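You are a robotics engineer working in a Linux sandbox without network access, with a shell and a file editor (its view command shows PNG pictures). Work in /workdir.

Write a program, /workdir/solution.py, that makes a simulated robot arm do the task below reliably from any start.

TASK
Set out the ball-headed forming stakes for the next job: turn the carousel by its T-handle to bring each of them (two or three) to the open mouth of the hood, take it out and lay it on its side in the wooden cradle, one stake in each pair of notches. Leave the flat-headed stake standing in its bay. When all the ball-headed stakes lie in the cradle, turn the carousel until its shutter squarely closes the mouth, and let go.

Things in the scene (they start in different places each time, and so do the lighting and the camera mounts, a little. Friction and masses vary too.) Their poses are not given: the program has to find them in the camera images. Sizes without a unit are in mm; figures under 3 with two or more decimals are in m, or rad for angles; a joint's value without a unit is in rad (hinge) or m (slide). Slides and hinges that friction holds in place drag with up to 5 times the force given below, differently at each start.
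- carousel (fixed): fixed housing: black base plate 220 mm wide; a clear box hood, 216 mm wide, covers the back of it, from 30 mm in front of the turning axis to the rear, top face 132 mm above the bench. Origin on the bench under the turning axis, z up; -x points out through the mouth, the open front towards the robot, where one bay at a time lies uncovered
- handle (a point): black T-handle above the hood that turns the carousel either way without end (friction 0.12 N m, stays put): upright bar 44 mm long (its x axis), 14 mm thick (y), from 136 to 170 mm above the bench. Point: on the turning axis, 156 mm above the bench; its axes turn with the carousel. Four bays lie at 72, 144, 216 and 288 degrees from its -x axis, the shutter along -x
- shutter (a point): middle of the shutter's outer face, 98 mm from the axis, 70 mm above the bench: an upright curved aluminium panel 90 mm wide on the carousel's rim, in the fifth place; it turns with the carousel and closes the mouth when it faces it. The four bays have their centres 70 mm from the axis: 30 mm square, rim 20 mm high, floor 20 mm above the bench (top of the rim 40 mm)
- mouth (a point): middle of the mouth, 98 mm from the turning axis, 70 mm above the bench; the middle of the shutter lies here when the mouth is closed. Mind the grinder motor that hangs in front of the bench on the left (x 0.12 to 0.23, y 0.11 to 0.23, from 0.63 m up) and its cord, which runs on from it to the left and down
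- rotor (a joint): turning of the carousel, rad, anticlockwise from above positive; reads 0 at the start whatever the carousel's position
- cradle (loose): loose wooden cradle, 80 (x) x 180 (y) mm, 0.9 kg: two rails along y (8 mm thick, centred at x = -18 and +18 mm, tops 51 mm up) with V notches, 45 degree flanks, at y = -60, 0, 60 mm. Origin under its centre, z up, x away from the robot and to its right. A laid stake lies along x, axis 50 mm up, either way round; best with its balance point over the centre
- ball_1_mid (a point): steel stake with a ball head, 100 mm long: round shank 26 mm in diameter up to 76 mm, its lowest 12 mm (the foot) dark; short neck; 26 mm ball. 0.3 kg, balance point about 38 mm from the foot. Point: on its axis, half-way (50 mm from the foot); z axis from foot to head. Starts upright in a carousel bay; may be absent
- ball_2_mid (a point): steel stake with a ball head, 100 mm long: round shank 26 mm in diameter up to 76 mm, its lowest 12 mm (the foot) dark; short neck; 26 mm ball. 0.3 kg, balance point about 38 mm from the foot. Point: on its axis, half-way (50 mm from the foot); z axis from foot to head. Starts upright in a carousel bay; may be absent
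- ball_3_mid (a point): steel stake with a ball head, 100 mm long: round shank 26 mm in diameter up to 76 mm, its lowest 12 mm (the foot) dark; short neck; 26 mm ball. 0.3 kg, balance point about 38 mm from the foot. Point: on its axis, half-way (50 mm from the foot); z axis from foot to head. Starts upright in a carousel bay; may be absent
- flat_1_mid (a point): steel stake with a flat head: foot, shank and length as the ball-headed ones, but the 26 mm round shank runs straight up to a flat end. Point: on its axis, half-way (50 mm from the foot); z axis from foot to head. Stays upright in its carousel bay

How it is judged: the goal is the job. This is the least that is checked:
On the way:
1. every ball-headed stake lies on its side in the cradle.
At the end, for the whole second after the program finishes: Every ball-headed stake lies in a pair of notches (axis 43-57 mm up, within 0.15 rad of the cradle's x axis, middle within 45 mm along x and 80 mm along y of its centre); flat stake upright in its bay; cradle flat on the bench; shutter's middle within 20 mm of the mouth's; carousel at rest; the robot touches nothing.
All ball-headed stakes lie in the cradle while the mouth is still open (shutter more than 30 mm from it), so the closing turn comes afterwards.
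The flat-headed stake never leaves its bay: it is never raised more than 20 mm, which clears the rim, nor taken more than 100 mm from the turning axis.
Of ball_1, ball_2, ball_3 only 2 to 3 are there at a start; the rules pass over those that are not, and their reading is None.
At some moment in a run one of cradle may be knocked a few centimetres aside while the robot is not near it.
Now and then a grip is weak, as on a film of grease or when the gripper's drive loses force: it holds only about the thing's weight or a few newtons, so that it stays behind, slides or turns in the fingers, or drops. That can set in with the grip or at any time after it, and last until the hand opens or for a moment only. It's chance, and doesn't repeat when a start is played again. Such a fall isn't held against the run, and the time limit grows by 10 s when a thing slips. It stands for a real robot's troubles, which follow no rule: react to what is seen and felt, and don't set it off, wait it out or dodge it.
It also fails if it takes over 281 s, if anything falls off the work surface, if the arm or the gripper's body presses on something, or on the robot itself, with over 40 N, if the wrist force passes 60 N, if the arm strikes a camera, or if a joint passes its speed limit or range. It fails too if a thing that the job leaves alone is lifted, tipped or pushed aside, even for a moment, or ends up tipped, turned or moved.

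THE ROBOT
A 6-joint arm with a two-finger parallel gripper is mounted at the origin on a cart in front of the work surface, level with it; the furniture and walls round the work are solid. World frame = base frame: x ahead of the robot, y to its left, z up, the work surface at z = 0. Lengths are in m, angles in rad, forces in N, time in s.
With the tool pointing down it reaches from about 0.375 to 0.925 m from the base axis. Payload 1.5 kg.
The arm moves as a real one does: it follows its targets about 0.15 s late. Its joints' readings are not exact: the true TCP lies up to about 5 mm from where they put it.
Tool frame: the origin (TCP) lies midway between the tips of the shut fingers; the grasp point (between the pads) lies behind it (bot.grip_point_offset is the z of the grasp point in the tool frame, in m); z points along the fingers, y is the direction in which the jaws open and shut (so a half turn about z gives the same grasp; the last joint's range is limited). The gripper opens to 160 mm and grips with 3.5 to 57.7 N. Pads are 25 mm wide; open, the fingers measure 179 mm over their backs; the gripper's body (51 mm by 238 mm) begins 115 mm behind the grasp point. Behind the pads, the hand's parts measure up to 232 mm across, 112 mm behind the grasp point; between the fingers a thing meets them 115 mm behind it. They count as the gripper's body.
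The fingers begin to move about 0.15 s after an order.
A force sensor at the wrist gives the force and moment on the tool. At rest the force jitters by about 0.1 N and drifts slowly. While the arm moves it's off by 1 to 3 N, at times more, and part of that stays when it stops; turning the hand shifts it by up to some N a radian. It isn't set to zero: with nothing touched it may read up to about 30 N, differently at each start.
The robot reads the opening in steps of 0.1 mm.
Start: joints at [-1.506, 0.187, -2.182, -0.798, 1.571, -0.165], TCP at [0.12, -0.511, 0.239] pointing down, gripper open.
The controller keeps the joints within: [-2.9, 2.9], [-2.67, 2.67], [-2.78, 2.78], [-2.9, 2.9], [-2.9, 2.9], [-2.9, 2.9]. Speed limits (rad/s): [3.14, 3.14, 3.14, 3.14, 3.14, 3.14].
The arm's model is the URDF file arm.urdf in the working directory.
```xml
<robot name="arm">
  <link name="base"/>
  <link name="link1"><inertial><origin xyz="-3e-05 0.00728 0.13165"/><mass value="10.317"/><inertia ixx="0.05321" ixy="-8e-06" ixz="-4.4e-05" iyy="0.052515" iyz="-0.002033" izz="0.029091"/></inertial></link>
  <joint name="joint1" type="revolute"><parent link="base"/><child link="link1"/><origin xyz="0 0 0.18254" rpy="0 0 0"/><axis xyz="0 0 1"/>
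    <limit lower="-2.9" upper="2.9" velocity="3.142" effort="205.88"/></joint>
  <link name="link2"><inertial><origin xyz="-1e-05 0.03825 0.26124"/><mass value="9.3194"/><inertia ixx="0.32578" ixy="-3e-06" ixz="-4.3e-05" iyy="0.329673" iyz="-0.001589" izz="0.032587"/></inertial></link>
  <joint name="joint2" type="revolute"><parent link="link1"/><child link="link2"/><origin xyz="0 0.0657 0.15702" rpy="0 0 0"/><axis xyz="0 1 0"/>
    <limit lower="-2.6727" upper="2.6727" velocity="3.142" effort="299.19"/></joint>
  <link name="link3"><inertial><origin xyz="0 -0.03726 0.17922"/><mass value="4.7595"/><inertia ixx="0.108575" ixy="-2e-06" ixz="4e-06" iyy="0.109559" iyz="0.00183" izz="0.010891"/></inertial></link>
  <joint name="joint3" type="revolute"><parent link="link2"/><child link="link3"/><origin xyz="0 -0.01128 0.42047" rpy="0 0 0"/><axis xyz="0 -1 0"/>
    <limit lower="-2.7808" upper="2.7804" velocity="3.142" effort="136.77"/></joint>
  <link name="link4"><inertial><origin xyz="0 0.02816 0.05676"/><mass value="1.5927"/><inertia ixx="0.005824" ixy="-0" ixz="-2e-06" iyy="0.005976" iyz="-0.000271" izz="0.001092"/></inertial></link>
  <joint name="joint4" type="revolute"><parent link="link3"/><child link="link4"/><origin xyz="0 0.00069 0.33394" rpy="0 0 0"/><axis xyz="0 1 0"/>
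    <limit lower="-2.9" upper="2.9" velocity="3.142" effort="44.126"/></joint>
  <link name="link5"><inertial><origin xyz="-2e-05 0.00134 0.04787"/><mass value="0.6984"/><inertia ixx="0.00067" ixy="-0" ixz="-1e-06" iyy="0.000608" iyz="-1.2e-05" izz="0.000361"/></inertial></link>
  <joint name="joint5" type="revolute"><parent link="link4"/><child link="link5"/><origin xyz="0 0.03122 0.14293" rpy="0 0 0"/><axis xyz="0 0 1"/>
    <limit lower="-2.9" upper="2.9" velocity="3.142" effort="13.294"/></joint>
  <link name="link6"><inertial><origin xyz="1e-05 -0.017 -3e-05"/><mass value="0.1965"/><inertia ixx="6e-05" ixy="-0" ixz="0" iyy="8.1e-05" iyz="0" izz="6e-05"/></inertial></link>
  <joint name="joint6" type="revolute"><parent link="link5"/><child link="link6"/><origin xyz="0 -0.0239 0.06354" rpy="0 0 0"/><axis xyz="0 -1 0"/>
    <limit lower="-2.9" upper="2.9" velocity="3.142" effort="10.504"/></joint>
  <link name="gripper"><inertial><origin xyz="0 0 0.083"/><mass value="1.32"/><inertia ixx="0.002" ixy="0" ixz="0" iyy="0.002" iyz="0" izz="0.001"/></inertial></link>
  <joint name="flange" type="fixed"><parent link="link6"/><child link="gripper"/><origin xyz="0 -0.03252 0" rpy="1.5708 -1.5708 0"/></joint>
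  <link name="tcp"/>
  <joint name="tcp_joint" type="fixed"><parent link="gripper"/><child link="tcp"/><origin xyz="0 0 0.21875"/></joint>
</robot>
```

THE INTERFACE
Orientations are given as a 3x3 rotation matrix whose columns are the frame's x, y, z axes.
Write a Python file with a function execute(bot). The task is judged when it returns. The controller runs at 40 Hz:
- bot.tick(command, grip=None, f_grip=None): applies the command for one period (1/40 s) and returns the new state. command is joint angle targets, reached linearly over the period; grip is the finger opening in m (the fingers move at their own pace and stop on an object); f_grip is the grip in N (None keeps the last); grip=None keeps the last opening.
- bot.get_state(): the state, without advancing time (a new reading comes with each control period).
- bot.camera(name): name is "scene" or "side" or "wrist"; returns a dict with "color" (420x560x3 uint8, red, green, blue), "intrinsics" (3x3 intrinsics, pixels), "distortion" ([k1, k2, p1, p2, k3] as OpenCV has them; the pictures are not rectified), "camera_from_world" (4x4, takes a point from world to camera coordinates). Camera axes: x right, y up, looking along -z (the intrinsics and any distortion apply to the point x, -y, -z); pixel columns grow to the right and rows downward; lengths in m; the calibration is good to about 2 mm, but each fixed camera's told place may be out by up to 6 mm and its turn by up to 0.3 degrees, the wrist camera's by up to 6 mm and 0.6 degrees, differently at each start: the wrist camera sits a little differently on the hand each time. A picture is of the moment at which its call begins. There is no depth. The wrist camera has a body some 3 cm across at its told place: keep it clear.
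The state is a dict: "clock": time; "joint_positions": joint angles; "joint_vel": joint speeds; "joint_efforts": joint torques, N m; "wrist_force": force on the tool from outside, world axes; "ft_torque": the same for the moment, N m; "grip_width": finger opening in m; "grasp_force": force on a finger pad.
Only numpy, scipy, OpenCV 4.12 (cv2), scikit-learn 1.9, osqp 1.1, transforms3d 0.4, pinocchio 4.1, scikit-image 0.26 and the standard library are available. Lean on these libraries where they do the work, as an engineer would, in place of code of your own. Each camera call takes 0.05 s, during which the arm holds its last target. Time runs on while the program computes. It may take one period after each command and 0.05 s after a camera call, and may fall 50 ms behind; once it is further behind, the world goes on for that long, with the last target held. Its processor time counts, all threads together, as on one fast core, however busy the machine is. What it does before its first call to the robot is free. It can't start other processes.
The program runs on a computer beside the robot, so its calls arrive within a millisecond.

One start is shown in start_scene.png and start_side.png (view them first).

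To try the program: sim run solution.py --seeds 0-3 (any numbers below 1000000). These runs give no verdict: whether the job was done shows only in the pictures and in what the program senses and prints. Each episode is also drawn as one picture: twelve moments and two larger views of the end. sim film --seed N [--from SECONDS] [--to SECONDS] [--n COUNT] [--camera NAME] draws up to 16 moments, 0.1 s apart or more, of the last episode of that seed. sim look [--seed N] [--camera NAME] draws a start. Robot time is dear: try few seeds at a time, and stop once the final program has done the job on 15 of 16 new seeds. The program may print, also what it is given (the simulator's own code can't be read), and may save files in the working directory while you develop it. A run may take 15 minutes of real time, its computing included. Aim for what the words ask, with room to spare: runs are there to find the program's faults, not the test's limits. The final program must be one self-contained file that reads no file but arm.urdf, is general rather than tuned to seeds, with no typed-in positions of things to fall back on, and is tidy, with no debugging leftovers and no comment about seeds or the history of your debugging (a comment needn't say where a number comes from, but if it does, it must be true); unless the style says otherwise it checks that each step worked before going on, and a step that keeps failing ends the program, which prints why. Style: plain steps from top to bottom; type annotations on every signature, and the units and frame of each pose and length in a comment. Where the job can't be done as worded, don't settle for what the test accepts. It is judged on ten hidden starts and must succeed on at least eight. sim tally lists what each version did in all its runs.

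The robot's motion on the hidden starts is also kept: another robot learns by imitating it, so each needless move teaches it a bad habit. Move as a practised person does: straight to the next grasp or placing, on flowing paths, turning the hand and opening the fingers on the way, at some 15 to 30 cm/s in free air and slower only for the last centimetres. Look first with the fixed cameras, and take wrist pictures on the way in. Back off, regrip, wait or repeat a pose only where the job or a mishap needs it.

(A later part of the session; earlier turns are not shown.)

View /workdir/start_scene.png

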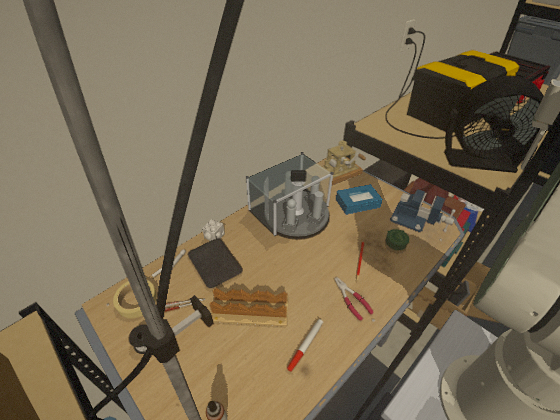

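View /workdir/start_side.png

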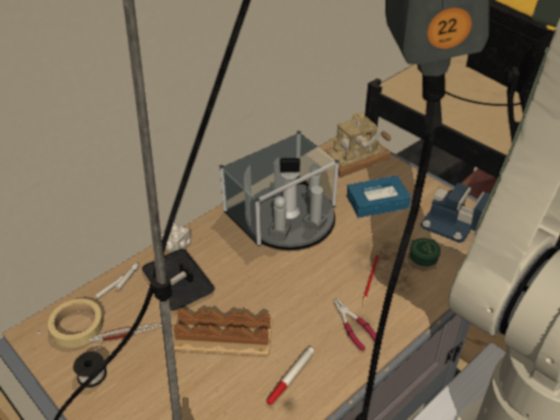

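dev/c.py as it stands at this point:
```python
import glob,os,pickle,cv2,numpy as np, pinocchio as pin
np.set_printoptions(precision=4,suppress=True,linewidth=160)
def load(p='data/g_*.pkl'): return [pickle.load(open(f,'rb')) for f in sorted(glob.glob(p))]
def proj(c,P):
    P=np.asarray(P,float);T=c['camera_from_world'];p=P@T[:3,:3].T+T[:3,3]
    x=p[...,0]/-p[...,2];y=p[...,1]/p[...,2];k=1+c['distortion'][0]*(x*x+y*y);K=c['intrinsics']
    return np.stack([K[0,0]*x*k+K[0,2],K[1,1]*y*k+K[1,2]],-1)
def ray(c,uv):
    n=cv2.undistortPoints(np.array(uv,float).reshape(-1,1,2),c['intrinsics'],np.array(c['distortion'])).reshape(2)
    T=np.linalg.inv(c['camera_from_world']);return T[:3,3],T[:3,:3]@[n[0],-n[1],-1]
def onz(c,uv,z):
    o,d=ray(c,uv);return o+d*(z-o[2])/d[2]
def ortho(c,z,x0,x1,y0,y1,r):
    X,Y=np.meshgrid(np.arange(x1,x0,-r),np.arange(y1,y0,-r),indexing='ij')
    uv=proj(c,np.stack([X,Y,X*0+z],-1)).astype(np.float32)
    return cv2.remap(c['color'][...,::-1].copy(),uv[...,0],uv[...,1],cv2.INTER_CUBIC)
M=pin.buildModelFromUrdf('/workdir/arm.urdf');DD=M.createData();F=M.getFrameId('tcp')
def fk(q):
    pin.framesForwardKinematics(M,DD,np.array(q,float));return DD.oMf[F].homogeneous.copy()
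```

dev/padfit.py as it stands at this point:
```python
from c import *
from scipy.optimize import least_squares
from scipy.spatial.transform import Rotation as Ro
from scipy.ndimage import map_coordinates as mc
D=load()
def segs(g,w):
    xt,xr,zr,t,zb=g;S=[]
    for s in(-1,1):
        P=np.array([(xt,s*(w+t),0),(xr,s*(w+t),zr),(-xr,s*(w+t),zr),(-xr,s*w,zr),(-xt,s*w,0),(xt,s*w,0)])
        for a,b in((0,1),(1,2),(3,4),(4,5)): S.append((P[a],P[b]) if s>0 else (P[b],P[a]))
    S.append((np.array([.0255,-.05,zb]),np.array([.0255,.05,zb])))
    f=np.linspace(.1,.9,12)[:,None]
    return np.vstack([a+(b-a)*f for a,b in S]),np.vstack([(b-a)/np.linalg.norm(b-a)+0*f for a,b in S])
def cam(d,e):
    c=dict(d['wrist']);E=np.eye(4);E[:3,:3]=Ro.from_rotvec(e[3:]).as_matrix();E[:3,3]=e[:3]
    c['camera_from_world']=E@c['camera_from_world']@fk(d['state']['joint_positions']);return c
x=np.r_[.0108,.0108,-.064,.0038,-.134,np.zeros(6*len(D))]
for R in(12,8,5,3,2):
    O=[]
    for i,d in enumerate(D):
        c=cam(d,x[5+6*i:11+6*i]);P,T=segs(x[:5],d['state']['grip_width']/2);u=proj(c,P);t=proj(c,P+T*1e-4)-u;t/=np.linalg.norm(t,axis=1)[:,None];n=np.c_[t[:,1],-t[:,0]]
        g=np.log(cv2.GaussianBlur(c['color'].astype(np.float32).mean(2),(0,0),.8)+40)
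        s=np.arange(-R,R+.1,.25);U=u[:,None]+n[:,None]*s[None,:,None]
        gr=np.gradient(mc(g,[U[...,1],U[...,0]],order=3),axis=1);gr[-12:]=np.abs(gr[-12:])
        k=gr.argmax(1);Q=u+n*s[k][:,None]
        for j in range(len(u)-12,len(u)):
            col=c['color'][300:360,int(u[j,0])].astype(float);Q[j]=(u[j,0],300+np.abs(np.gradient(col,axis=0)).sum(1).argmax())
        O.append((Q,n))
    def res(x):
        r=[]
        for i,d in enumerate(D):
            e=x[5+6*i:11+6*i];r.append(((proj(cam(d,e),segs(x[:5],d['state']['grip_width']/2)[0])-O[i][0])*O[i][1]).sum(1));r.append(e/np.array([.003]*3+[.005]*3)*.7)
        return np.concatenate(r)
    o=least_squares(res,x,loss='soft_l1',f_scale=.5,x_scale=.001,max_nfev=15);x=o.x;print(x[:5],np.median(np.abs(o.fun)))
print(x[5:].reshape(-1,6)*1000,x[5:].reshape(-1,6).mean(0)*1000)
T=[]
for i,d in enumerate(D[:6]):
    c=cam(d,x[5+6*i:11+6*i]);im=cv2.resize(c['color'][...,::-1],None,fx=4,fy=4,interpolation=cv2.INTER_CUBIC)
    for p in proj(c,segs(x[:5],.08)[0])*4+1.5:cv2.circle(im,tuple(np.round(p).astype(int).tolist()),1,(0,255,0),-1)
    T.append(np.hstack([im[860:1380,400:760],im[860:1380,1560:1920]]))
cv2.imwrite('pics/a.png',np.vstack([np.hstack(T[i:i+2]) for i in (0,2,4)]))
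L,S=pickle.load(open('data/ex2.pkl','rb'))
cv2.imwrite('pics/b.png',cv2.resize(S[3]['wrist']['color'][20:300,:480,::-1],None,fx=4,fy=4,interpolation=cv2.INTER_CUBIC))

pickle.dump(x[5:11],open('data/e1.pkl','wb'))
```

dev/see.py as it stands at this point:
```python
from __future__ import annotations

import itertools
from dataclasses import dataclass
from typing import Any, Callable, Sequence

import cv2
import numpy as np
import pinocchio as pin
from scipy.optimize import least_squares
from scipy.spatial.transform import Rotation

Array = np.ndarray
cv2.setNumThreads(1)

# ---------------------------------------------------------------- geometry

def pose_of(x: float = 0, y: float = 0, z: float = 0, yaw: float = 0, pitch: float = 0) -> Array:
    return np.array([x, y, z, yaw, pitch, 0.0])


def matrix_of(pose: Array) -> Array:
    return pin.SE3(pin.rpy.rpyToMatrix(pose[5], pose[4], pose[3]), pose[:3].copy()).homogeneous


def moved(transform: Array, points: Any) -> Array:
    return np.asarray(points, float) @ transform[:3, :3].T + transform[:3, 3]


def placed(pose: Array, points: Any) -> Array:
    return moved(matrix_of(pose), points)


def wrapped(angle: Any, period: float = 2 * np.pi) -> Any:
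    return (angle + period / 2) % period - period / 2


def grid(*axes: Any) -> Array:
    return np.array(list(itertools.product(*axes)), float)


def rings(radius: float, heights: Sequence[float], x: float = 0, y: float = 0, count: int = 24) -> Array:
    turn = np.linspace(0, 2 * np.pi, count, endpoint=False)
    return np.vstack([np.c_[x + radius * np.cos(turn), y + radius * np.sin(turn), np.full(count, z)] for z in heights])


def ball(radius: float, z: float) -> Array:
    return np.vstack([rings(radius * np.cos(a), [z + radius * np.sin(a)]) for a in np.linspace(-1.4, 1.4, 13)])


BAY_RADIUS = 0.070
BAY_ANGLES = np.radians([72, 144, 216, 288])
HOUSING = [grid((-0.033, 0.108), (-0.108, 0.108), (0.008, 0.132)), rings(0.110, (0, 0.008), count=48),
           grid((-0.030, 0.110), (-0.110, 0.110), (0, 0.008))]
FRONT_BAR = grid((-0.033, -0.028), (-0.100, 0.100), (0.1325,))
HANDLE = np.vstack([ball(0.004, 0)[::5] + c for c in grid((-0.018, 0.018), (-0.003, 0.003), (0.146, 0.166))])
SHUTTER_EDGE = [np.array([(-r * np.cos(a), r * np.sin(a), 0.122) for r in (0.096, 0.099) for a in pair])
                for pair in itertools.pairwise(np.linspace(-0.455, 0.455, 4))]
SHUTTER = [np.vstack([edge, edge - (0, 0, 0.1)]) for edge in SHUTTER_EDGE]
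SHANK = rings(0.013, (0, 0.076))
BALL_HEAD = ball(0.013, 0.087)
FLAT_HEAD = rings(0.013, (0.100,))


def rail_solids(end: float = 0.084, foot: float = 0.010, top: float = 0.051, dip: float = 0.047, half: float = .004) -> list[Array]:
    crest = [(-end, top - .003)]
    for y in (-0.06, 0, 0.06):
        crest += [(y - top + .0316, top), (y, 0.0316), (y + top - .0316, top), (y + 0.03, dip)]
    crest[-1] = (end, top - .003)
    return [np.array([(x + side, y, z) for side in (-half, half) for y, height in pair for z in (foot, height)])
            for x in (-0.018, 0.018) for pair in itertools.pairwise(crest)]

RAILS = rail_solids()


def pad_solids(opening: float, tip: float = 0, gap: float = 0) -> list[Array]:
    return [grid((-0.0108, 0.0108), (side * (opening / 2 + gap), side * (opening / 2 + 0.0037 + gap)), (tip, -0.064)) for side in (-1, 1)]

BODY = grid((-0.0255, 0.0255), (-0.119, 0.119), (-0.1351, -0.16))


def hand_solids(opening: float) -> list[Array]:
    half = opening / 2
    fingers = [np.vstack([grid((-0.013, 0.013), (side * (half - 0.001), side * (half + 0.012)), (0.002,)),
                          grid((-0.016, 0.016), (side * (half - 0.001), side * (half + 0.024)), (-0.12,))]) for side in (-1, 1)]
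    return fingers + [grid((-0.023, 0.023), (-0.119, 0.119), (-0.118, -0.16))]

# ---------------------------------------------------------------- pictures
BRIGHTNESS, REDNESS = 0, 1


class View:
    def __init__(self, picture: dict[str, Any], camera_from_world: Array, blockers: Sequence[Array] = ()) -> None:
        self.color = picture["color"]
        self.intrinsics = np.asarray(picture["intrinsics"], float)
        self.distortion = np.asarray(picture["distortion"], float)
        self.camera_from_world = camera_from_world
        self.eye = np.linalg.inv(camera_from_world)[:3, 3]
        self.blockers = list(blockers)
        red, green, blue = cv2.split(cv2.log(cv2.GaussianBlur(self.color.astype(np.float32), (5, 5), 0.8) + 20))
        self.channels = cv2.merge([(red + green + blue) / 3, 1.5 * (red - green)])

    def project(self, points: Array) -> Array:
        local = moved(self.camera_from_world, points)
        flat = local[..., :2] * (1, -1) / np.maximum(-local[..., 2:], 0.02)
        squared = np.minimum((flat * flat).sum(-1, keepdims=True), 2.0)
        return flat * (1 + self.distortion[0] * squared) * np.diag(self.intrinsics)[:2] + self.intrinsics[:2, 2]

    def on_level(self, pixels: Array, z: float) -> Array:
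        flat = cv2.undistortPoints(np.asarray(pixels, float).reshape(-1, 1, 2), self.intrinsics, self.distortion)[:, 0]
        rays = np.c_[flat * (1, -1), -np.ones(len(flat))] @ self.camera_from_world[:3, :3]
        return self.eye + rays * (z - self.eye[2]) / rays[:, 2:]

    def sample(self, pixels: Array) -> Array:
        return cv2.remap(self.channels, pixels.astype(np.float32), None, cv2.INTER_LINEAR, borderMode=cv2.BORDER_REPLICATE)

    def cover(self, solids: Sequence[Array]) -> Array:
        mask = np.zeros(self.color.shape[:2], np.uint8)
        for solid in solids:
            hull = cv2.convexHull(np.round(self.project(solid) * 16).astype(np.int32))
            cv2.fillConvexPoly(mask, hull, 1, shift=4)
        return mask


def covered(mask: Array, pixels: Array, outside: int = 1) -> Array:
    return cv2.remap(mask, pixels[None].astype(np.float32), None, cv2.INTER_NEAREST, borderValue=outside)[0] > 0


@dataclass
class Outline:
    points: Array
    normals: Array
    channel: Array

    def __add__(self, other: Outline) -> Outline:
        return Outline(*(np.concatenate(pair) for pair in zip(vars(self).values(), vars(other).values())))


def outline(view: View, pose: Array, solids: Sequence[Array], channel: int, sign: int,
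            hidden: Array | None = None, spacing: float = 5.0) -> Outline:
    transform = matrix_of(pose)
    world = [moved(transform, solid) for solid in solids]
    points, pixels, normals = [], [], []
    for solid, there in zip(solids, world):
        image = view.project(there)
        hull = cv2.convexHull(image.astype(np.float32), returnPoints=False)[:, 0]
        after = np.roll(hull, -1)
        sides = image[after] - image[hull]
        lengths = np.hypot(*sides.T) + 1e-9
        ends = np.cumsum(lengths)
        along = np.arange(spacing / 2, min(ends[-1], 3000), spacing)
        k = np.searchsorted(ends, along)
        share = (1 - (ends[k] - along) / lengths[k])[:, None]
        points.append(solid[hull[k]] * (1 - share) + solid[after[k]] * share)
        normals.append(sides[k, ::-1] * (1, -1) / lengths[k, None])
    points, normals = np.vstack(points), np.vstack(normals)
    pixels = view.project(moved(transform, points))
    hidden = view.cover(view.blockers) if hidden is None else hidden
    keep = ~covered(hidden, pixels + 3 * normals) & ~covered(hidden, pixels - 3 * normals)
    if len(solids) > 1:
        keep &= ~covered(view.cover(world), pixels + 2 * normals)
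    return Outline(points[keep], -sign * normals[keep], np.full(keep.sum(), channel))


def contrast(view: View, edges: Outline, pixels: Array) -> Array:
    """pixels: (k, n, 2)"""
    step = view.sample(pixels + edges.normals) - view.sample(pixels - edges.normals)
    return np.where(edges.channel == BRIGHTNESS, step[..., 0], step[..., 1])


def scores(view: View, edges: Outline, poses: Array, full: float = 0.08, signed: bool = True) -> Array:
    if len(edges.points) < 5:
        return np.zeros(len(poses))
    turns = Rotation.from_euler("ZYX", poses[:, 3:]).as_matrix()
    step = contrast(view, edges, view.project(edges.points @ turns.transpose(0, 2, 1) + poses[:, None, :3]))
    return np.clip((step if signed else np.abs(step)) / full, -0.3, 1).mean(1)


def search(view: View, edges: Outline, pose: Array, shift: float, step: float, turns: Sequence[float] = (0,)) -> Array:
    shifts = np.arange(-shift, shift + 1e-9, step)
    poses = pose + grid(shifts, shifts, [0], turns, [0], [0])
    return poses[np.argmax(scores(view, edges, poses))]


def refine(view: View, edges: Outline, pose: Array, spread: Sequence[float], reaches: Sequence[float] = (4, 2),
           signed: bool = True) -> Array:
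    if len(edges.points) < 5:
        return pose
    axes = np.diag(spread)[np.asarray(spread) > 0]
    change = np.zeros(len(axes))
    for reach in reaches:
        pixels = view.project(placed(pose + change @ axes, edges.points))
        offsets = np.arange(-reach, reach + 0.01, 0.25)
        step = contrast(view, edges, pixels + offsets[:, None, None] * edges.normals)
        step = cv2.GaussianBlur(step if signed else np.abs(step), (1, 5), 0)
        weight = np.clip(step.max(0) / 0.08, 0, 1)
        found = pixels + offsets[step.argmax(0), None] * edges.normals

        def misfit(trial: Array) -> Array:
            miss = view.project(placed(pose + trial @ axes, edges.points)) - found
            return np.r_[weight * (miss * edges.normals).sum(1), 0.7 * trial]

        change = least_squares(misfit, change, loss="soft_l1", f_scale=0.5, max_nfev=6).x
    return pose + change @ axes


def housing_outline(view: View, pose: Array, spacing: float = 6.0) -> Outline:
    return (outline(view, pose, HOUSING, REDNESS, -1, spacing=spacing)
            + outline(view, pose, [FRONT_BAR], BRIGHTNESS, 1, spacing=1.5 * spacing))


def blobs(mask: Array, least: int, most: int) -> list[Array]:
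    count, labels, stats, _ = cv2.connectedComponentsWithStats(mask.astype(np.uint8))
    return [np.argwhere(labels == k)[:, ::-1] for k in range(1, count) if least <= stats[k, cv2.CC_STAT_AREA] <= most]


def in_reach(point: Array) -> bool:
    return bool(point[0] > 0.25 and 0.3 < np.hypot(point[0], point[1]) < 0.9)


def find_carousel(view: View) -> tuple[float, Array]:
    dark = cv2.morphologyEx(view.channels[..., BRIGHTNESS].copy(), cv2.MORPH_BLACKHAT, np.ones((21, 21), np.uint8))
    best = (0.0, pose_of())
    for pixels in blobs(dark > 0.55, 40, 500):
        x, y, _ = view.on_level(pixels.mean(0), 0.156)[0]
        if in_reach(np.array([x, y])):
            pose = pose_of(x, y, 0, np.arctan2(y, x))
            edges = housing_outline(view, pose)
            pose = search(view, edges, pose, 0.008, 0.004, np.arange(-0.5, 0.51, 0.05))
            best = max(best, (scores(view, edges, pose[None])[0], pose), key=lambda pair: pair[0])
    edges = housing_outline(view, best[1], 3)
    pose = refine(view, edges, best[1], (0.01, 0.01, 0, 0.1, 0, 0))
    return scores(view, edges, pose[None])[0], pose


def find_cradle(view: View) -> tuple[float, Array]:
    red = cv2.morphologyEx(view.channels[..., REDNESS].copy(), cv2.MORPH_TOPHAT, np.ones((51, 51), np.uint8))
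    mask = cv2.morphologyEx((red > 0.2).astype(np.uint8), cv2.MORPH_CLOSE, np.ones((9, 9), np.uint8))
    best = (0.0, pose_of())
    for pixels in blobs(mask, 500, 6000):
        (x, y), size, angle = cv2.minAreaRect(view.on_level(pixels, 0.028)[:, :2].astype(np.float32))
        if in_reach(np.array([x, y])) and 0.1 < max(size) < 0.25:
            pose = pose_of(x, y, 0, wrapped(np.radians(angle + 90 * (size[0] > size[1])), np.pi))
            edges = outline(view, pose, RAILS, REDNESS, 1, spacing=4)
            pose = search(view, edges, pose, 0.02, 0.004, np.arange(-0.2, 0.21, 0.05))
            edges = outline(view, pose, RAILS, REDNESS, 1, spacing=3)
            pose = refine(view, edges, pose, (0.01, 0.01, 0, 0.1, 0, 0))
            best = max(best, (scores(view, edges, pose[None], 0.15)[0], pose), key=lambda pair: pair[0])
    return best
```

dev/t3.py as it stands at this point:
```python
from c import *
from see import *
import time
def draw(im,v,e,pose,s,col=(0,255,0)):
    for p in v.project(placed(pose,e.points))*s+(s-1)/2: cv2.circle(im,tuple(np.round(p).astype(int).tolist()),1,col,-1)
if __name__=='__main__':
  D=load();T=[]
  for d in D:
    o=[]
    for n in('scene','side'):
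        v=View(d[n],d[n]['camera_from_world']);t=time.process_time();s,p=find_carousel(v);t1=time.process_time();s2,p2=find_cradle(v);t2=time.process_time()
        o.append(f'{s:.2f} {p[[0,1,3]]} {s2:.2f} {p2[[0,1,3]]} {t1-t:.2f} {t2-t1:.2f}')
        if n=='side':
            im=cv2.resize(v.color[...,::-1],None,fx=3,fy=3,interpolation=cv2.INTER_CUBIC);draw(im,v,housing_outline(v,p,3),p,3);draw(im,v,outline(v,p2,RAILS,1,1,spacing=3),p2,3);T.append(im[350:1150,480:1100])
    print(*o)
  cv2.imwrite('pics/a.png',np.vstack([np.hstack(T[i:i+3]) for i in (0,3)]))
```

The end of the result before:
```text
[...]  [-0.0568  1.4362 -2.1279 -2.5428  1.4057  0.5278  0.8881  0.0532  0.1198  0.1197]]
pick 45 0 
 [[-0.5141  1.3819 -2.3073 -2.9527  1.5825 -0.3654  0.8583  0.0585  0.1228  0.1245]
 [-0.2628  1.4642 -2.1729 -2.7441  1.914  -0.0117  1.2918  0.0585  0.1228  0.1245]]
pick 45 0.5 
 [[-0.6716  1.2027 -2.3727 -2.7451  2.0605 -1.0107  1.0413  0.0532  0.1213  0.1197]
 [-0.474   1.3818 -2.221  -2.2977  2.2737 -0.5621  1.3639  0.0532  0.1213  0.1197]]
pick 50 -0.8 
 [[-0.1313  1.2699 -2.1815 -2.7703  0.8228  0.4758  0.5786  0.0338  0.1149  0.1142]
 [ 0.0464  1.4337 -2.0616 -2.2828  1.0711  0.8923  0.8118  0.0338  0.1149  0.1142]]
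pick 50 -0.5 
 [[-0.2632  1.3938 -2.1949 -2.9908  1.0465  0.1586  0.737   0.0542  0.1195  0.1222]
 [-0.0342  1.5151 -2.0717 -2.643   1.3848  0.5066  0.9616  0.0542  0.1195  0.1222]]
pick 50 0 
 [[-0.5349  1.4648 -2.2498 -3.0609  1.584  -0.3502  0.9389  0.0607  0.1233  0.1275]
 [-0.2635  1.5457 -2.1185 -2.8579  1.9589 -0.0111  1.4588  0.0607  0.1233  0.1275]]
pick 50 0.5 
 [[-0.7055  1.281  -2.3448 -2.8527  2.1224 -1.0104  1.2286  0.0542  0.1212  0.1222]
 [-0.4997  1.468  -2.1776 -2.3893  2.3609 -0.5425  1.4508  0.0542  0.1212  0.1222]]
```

```bash
cd /workdir; cat > dev/dims.py <<'E'
from c import *
from see import *
import see
from t3 import draw
from scipy.optimize import minimize
D=load();L,S=pickle.load(open('data/ex2.pkl','rb'))
CAM=np.array([.0656,-.008,-.199])
def mount(pic,st,tip=0,gap=0):
    cft=pic['camera_from_world']@fk(st['joint_positions']);v=View(pic,cft);eye=v.eye
    pose=pose_of(*eye);pads=[p-eye for p in pad_solids(st['grip_width'],tip,gap)]
    e=outline(v,pose,pads,0,-1,spacing=3)
    P=pose+grid(*[np.arange(-.008,.0081,.001)]*2,np.arange(-.006,.0061,.003),[0],[0],[0]);pose=P[scores(v,e,P,.2).argmax()]
    sp=(.003,)*3+(.005,)*3
    pose=refine(v,e,pose,sp,(3,2))
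    b=outline(v,pose,[BODY-eye],0,1,spacing=12)
    return v,pose,e,b,eye
if __name__=='__main__':
  for gap in(0,.0005,.001,-.0005):
    print(gap)
    for s in [D[0]]+S[:6]:
        v,p,e,b,eye=mount(s['wrist'],s['state'],0,gap);print(s['state']['grip_width'],(placed(p,-eye))*1000,p[3:]*1000,scores(v,e,p[None],.2))
E
python dev/dims.py
```

```text
0
0.1599 [-2.7088 -2.6478 -3.7753] [-2.9521 -0.332   1.6003] [0.9889]
0.09996999999999999 [-2.8117 -2.552  -3.0112] [-4.1016  1.2663  0.9796] [0.9824]
0.060059999999999995 [-3.0172 -2.583  -1.7462] [-8.02    6.3235  2.9795] [0.9544]
0.05005 [-3.143  -2.3487 -0.7284] [-0.0799  3.0844 -0.7292] [0.9638]
0.05005 [-3.2984 -2.3948 -1.0749] [-2.5941  5.7256  0.466 ] [0.958]
0.026 [-5.1152 -2.2563  3.6768] [-6.8208  0.6409  0.8072] [0.8897]
0.00052 [-14.2254  -0.8408  13.0169] [-75.7579  -1.5355   0.892 ] [0.8363]
0.0005
0.1599 [-3.117  -2.6258 -2.942 ] [-3.0044 -0.3301  1.7545] [0.9857]
0.09996999999999999 [-3.4406 -2.491  -1.7409] [-3.6867  1.0029  1.1535] [0.9773]
0.060059999999999995 [-3.9629 -2.4718  0.2161] [-9.1874  7.0394  2.4146] [0.9567]
0.05005 [-4.2048 -2.2448  1.8425] [ 0.1446  3.0022 -0.4783] [0.9661]
0.05005 [-4.3702 -2.3071  1.5861] [-2.4391  3.2975  0.4464] [0.956]
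0.026 [-6.7685 -2.249   7.6801] [-4.5926  7.5411  3.6087] [0.8903]
0.00052 [-13.3551  -0.6855  11.6366] [-109.8207   -0.6515   -1.0844] [0.8724]
0.001
0.1599 [-3.4956 -2.5967 -2.1399] [-2.9232  0.1529  2.1563] [0.98]
0.09996999999999999 [-4.0583 -2.4226 -0.432 ] [-3.8034  1.6906  0.5936] [0.9699]
0.060059999999999995 [-5.0516 -2.3382  2.3871] [-7.631  3.785  2.062] [0.9558]
0.05005 [-5.404  -2.1926  4.3778] [-0.7395  1.757   0.3203] [0.9664]
0.05005 [-5.3808 -2.2282  4.1491] [-1.9562  5.1053  0.8289] [0.9489]
0.026 [-8.811  -2.1199 11.3736] [-4.0687 15.0975  3.861 ] [0.868]
0.00052 [-0.4998 -5.1678 -9.0914] [ 8.0343 -0.0016  2.4766] [0.4343]
-0.0005
0.1599 [-2.3122 -2.6893 -4.5962] [-2.9429 -0.3668  1.5814] [0.9908]
0.09996999999999999 [-2.2335 -2.5896 -4.3227] [-3.6006  0.6757  0.8644] [0.9832]
0.060059999999999995 [-2.1349 -2.6795 -3.857 ] [-7.3612  7.5334  2.8397] [0.9541]
0.05005 [-2.1468 -2.4784 -3.5095] [-3.1174  7.5344  0.1719] [0.9651]
0.05005 [-2.3514 -2.4647 -3.5382] [-3.5506  3.083  -0.1183] [0.9547]
0.026 [-3.3333 -2.362  -0.6691] [-11.8542  -0.7504  -0.2658] [0.8871]
0.00052 [-7.4514 -1.3996  7.7736] [-45.6775   2.8431  -9.2755] [0.9455]
```

```bash
cd /workdir; python - <<'E'
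s=open('dev/padfit.py').read()
s=s.replace("xt,xr,zr,t,zb=g;S=[]","zt,xr,zr,t,zb=g;S=[];xt=xr;w=w-.0005")
s=s.replace("(xt,s*(w+t),0)","(xt,s*(w+t),zt)").replace("(-xt,s*w,0),(xt,s*w,0)","(-xt,s*w,zt),(xt,s*w,zt)").replace("x=np.r_[.0108,.0108,-.064,.0038,-.134","x=np.r_[-.002,.0108,-.066,.0038,-.135").replace("+40)","+20)")
s=s[:s.index("T=[]\nfor i,d in enumerate(D[:6])")]
open('dev/padfit2.py','w').write(s)
E
python dev/padfit2.py
```

```text
[-0.0043  0.0105 -0.0669  0.0041 -0.1385] 0.16795481853041844
[-0.0042  0.0108 -0.0682  0.0034 -0.1388] 0.13785027258158689
[-0.0042  0.0107 -0.068   0.0035 -0.1388] 0.10665312432181041
[-0.0042  0.0108 -0.0681  0.0035 -0.1388] 0.043741004123031654
[-0.0042  0.0107 -0.068   0.0035 -0.1388] 0.06850715131851107
[[ -2.7563  -1.7439   0.132   -3.327   -0.0507   2.6392]
 [  4.1385  -2.6265   0.6025  -4.4422   6.7754   4.8736]
 [  1.8655   0.5392   2.309   -4.0588   2.2629   0.783 ]
 [ -1.3658  -4.443   -3.3981   4.6476 -15.7663   1.7738]
 [  2.9297   4.4701  -1.2149   3.0076  -0.7974  -5.428 ]
 [  1.1801   2.7036  -4.2021  -0.9053  -0.7009   5.2256]
 [  3.5178  -0.3612   4.0553  -4.7323   2.3019   2.5385]
 [ -0.8481   0.6476   1.0669  -6.4825  -3.2004   5.0403]
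 [ -1.033   -1.0789   0.7691  -2.5724  -4.1007  -6.5004]
 [  3.5613  -0.9216   1.7512   5.6249  -2.2776  -1.0826]
 [ -2.4039  -2.3301  -3.8773   0.0964   1.1877   3.3215]
 [  2.258   -3.2987  -3.3817  -3.1118  -7.0728  -3.5772]] [ 0.9203 -0.7036 -0.449  -1.3547 -1.7866  0.8006]
```

```bash
cd /workdir; python - <<'E'
s=open('dev/see.py').read()
s=s.replace("import itertools\n","import itertools\nimport time\n")
s=s.replace("rings(0.110, (0, 0.008), count=48)","rings(0.104, (0, 0.008), count=48)")
a=s.index("def pad_solids");b=s.index("def hand_solids")
s=s[:a]+'''def pad_solids(opening: float) -> list[Array]:
    return [grid((-0.0107, 0.0107), side * (opening / 2 + np.array([-0.0005, 0.003])), (-0.004, -0.068)) for side in (-1, 1)]

BODY = grid((-0.0255, 0.0255), (-0.119, 0.119), (-0.1388, -0.16))


'''+s[b:]
s=s.replace("blockers: Sequence[Array] = ()) -> None:","blockers: Sequence[Array] = (), pace: Callable[[], None] = lambda: None) -> None:")
s=s.replace("        self.blockers = list(blockers)\n","        self.pace = pace\n        self.hidden = self.cover(blockers)\n")
s=s.replace("    hidden = view.cover(view.blockers) if hidden is None else hidden\n","    hidden = view.hidden | view.cover(blockers) if len(blockers) else view.hidden\n").replace("hidden: Array | None = None, spacing","blockers: Sequence[Array] = (), spacing")
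s=s.replace("    transform = matrix_of(pose)\n    world","    view.pace()\n    transform = matrix_of(pose)\n    world")
a=s.index("def contrast");b=s.index("def search")
s=s[:a]+'''def contrast(view: View, edges: Outline, pixels: Array, signed: bool) -> Array:
    def step(across: Array) -> Array:
        both = view.sample(pixels + across) - view.sample(pixels - across)
        return np.where(edges.channel == BRIGHTNESS, both[..., 0], both[..., 1])

    view.pace()
    if signed:
        return step(edges.normals)
    return np.abs(step(edges.normals)) - np.abs(step(edges.normals[:, ::-1] * (1, -1)))


def scores(view: View, edges: Outline, poses: Array, full: float = 0.08, signed: bool = True) -> Array:
    if len(edges.points) < 5:
        return np.zeros(len(poses))
    turns = Rotation.from_euler("ZYX", poses[:, 3:]).as_matrix()
    pixels = view.project(edges.points @ turns.transpose(0, 2, 1) + poses[:, None, :3])
    return np.clip(contrast(view, edges, pixels, signed) / full, -0.3, 1).mean(1)


'''+s[b:]
s=s.replace("""edges.normals)
        step = cv2.GaussianBlur(step if signed else np.abs(step), (1, 5), 0)""","""edges.normals, signed)
        step = cv2.GaussianBlur(step, (1, 5), 0)""")
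s=s.replace("""        red, green, blue = cv2.split(cv2.log(cv2.GaussianBlur(self.color.astype(np.float32), (5, 5), 0.8) + 20))""","""        red, green, blue = cv2.split(cv2.log(cv2.GaussianBlur(self.color.astype(np.float32), (5, 5), 0.8) + 15))""")
a=s.index("def find_cradle")
s=s[:a]+'''def fit_cradle(view: View, pose: Array, shift: float, turn: float, height: float, blockers: Sequence[Array] = ()) -> tuple[float, Array]:
    edges = outline(view, pose, RAILS, REDNESS, 1, blockers, spacing=8)
    pose = search(view, edges, pose, shift, 0.003, np.arange(-turn, turn + 0.001, 0.04))
    edges = outline(view, pose, RAILS, REDNESS, 1, blockers, spacing=3)
    pose = refine(view, edges, pose, (0.01, 0.01, height, 0.1, 0, 0), (5, 2))
    return scores(view, edges, pose[None], 0.12)[0], pose


def find_cradle(view: View) -> tuple[float, Array]:
    cell = 0.005
    x, y = np.meshgrid(np.arange(0.25, 0.85, cell), np.arange(-0.5, 0.5, cell), indexing="ij")
    red = view.sample(view.project(np.dstack([x, y, np.full_like(x, 0.03)])))[..., REDNESS]
    red = np.clip(red - np.percentile(red, 70), 0, 0.25)
    u, v = np.mgrid[-22:23, -22:23] * cell
    guesses = []
    for yaw in np.arange(-np.pi / 2, np.pi / 2, np.pi / 20):
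        across, along = np.abs(u * np.cos(yaw) + v * np.sin(yaw)), np.abs(v * np.cos(yaw) - u * np.sin(yaw))
        inside = (across < 0.035) & (along < 0.085)
        around = (across < 0.06) & (along < 0.105) & ~inside
        match = cv2.filter2D(red, -1, inside / inside.sum() - around / around.sum())
        k = match.argmax()
        guesses.append((match.flat[k], pose_of(x.flat[k], y.flat[k], 0, yaw)))
        view.pace()
    return fit_cradle(view, max(guesses, key=lambda pair: pair[0])[1], 0.018, 0.16, 0)


def calibrate_wrist(picture: dict[str, Any], tool: Array, opening: float) -> tuple[float, Array]:
    view = View(picture, picture["camera_from_world"] @ tool)
    pose = pose_of(*view.eye)
    pads = outline(view, pose, [pad - view.eye for pad in pad_solids(opening)], BRIGHTNESS, -1, spacing=3)
    shifts = np.arange(-0.009, 0.0091, 0.001)
    poses = pose + grid(shifts, shifts, shifts[::3], [0], [0], [0])
    pose = poses[np.argmax(scores(view, pads, poses, 0.3))]
    spread = (0.003, 0.003, 0.003, 0.005, 0.005, 0.005)
    pose = refine(view, pads, pose, spread, (3, 2))
    body = outline(view, pose, [BODY - view.eye], REDNESS, 1, spacing=10)
    return scores(view, pads, pose[None], 0.2)[0], view.camera_from_world @ matrix_of(pose) @ matrix_of(pose_of(*-view.eye))


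def bay_pose(rotor: Array, slot: int) -> Array:
    angle = rotor[3] + slot * SLOT_ANGLE
    return pose_of(*(rotor[:3] + (-BAY_RADIUS * np.cos(angle), -BAY_RADIUS * np.sin(angle), 0.020)))


def head_scores(view: View, housing: Array, rotor: Array) -> Array:
    blockers = [placed(rotor, HANDLE), placed(housing, FRONT_BAR), placed(housing, rings(0.019, (0.133,)))]
    hidden = view.hidden
    view.hidden = hidden | view.cover(blockers)
    shifts = grid(*[np.linspace(-0.003, 0.003, 7)] * 2, [0], [0], [0], [0])
    result = np.full((4, 2), np.nan)
    for slot, (kind, head) in itertools.product(range(1, 5), enumerate((BALL_HEAD, FLAT_HEAD))):
        pose = bay_pose(rotor, slot)
        edges = outline(view, pose, [head], BRIGHTNESS, 1, spacing=2)
        if len(edges.points) > 15:
            result[slot - 1, kind] = scores(view, edges, pose + shifts, 0.03, signed=False).max()
    view.hidden = hidden
    return result


def fit_carousel(view: View, housing: Array) -> tuple[float, Array, Array, Array]:
    edges = housing_outline(view, housing, 12)
    housing = search(view, edges, housing, 0.012, 0.003, (-0.04, 0, 0.04))
    edges = housing_outline(view, housing, 5)
    housing = refine(view, edges, housing, (0.01, 0.01, 0.004, 0.1, 0, 0))
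    quality = scores(view, edges, housing[None])[0]
    poses = [pose_of(*housing[:3], yaw) for yaw in np.arange(0, np.pi, np.pi / 24)]
    rotor = max(poses, key=lambda p: scores(view, outline(view, p, [HANDLE], BRIGHTNESS, -1, spacing=3), p[None], 0.5)[0])
    rotor = refine(view, outline(view, rotor, [HANDLE], BRIGHTNESS, -1, spacing=2), rotor, (0.001, 0.001, 0, 0.1, 0, 0))
    options = []
    for flip in (0, np.pi):
        pose = pose_of(*housing[:3], rotor[3] + flip)
        edges = outline(view, pose, SHUTTER_EDGE, BRIGHTNESS, 1, spacing=3)
        poses = pose + grid([0], [0], [0], np.linspace(-0.1, 0.1, 21), [0], [0])
        rim = scores(view, edges, poses, 0.1).max()
        heads = head_scores(view, housing, pose)
        options.append((2 * rim + np.nansum(np.clip(heads.max(1) - 0.4, 0, 1)), pose, heads, rim))
    best = max(options, key=lambda o: o[0])
    return quality, housing, best[1], best[2], rotor, [(o[0], o[3]) for o in options]
'''
s=s.replace("BAY_ANGLES = np.radians([72, 144, 216, 288])","SLOT_ANGLE = np.radians(72)")
s=s.replace("    body = outline(view, pose, [BODY - view.eye], REDNESS, 1, spacing=10)\n","")
open('dev/see.py','w').write(s)
E
python dev/t3.py
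cat > dev/t4.py <<'E'
from c import *
from see import *
from t3 import draw
import time
D=load();L,S=pickle.load(open('data/ex2.pkl','rb'))
for d in D:
    t=time.process_time();s,m=calibrate_wrist(d['wrist'],fk(d['state']['joint_positions']),.1599);print(round(s,2),np.linalg.inv(m)[:3,3]*1000,round(time.process_time()-t,3))
s,m=calibrate_wrist(D[0]['wrist'],fk(D[0]['state']['joint_positions']),.1599)
T=[]
for d in S[1:7]:
    tool=fk(d['state']['joint_positions']);t=time.process_time()
    v=View(d['wrist'],m@np.linalg.inv(tool),[moved(tool,h) for h in hand_solids(d['state']['grip_width'])])
    q,h,r,heads,hd,o=fit_carousel(v,pose_of(.668,-.098,0,.02));print(round(q,2),h[:4],r[3],hd[:4],np.round(o,2).tolist(),np.round(heads,2).tolist(),time.process_time()-t)
    im=cv2.resize(v.color[...,::-1],None,fx=3,fy=3,interpolation=cv2.INTER_CUBIC);draw(im,v,housing_outline(v,h,3),h,3);draw(im,v,outline(v,r,[HANDLE],0,1,spacing=2)+outline(v,r,SHUTTER_EDGE,0,1,spacing=3),r,3)
    for k in range(1,5):
        p=bay_pose(r,k);draw(im,v,outline(v,p,[BALL_HEAD],0,1,spacing=3),p,3,(0,0,255));draw(im,v,outline(v,p,[FLAT_HEAD],0,1,spacing=3),p,3,(255,0,0))
    u=v.project(h[None,:3]+[0,0,.09])[0]*3;T.append(cv2.getRectSubPix(im,(960,760),tuple(u)))
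cv2.imwrite('pics/a.png',np.vstack([np.hstack(T[i:i+2]) for i in (0,2)]))
E
python dev/t4.py
```

View /workdir/pics/a.png

```text
0.87 [ 0.6622 -0.0911 -0.0028] 0.97 [ 0.4884  0.1604 -0.8494] 0.19 0.05 0.82 [ 0.6597 -0.0978  0.0039] 0.98 [ 0.4849  0.1552 -0.8409] 0.15 0.05
0.78 [ 0.6449 -0.1278 -0.1121] 0.90 [ 0.4899  0.1523 -0.8745] 0.14 0.04 0.66 [ 0.6399 -0.1157 -0.0953] 0.91 [ 0.4863  0.1601 -0.8703] 0.14 0.04
0.85 [ 0.6646 -0.1072 -0.0774] 0.94 [ 0.4767  0.1785 -0.8328] 0.17 0.05 0.83 [ 0.6669 -0.1131 -0.0693] 0.73 [ 0.4781  0.1735 -0.8227] 0.13 0.04
0.81 [ 0.6733 -0.126  -0.0792] 0.93 [ 0.4808  0.1804 -0.9419] 0.16 0.05 0.75 [ 0.6842 -0.1265 -0.0711] 0.91 [ 0.4902  0.1818 -0.9361] 0.12 0.04
0.87 [ 0.6525 -0.132  -0.2253] 0.95 [ 0.5026  0.1925 -0.8302] 0.16 0.05 0.83 [ 0.6477 -0.1312 -0.2242] 0.96 [ 0.4993  0.1917 -0.8324] 0.16 0.05
0.68 [ 0.6791 -0.1184 -0.2224] 0.92 [ 0.4887  0.1604 -0.8046] 0.14 0.04 0.58 [ 0.6744 -0.1124 -0.2468] 0.90 [ 0.4878  0.1627 -0.7988] 0.14 0.04
0.72 [ 0.6828 -0.1014 -0.2327] 0.93 [ 0.5064  0.1952 -0.8827] 0.15 0.05 0.75 [ 0.6805 -0.1013 -0.2499] 0.91 [ 0.5054  0.1954 -0.8825] 0.14 0.05
0.68 [ 0.6693 -0.1072 -0.223 ] 0.96 [ 0.4833  0.1962 -0.9606] 0.15 0.05 0.76 [ 0.6773 -0.1066 -0.2237] 0.95 [ 0.4889  0.1971 -0.9609] 0.11 0.04
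0.86 [ 0.6787 -0.1239 -0.056 ] 0.90 [ 0.4951  0.1751 -0.9556] 0.13 0.05 0.83 [ 0.6716 -0.1317 -0.0637] 0.86 [ 0.489   0.1667 -0.9575] 0.12 0.05
0.76 [ 0.6491 -0.1378 -0.1066] 0.97 [ 0.4679  0.1999 -0.7335] 0.13 0.05 0.53 [ 0.6485 -0.1265 -0.0982] 0.91 [ 0.4656  0.2083 -0.7321] 0.12 0.04
0.76 [ 0.6796 -0.1303 -0.2139] 0.93 [ 0.4908  0.1871 -0.9289] 0.10 0.04 0.62 [ 0.6757 -0.1194 -0.2135] 0.72 [ 0.4878  0.1931 -0.9198] 0.07 0.04
0.85 [ 0.6546 -0.0976 -0.1509] 0.92 [ 0.477   0.1542 -0.9045] 0.13 0.04 0.66 [ 0.6696 -0.0965 -0.1491] 0.71 [ 0.4917  0.1562 -0.8999] 0.12 0.04
0.99 [  67.7417   -5.3875 -198.1837] 0.056
1.0 [  68.9251  -12.3305 -197.3644] 0.05
1.0 [  65.3323   -9.9783 -196.4236] 0.049
0.99 [  69.8599  -10.367  -199.8858] 0.048
0.99 [  61.3905  -11.0697 -201.0689] 0.049
0.99 [  64.0481   -9.3497 -203.485 ] 0.049
0.99 [  65.7997  -11.8331 -194.5421] 0.048
0.99 [  65.4894   -7.258  -197.6276] 0.05
0.99 [  66.9263   -7.2058 -197.7161] 0.05
0.99 [  66.5018  -11.7073 -196.8394] 0.053
1.0 [  68.9685   -5.7512 -202.0787] 0.053
0.99 [  70.0894  -10.3081 -201.2469] 0.048
0.83 [ 0.6615 -0.0856 -0.0053 -0.0093] 5.738624171727211 [ 0.6617 -0.0871 -0.0053  2.597 ] [[0.35, 0.04], [4.01, 0.93]] [[1.0, 1.0], [0.85, 0.54], [0.95, 0.42], [0.94, 0.48]] 0.03348725600000013
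0.82 [ 0.661  -0.0888 -0.0042 -0.0054] 5.728242178554822 [ 0.6608 -0.0888 -0.0042  2.5866] [[0.34, 0.07], [3.48, 0.79]] [[1.0, 1.0], [0.87, 0.67], [0.88, 0.71], [0.75, 0.61]] 0.03221709500000003
0.7 [ 0.6621 -0.0893 -0.0037 -0.0028] 5.748172591870874 [ 0.6611 -0.0891 -0.0037  2.6066] [[0.01, 0.0], [2.64, 0.24]] [[0.84, 1.0], [0.79, 0.01], [0.96, 0.29], [1.0, 0.55]] 0.03154390499999993
0.58 [ 0.6641 -0.0865 -0.0018 -0.0155] 5.422270397549732 [ 0.6625 -0.0893 -0.0018  2.2807] [[0.22, 0.02], [1.31, 0.45]] [[0.16, 0.24], [0.1, 0.81], [nan, nan], [nan, nan]] 0.02584452000000015
0.76 [ 0.6613 -0.0889 -0.0036 -0.0041] 5.746038374432992 [ 0.6604 -0.0892 -0.0036  2.6044] [[0.1, 0.03], [2.73, 0.67]] [[nan, nan], [0.9, 0.49], [0.89, 0.77], [0.8, 0.76]] 0.029743072999999898
0.0 [ 0.656 -0.11   0.    -0.02 ] 0.0 [ 0.656 -0.11   0.     0.   ] [[0.0, 0.0], [0.0, 0.0]] [[nan, nan], [nan, nan], [nan, nan], [nan, nan]] 0.01098629799999995
```

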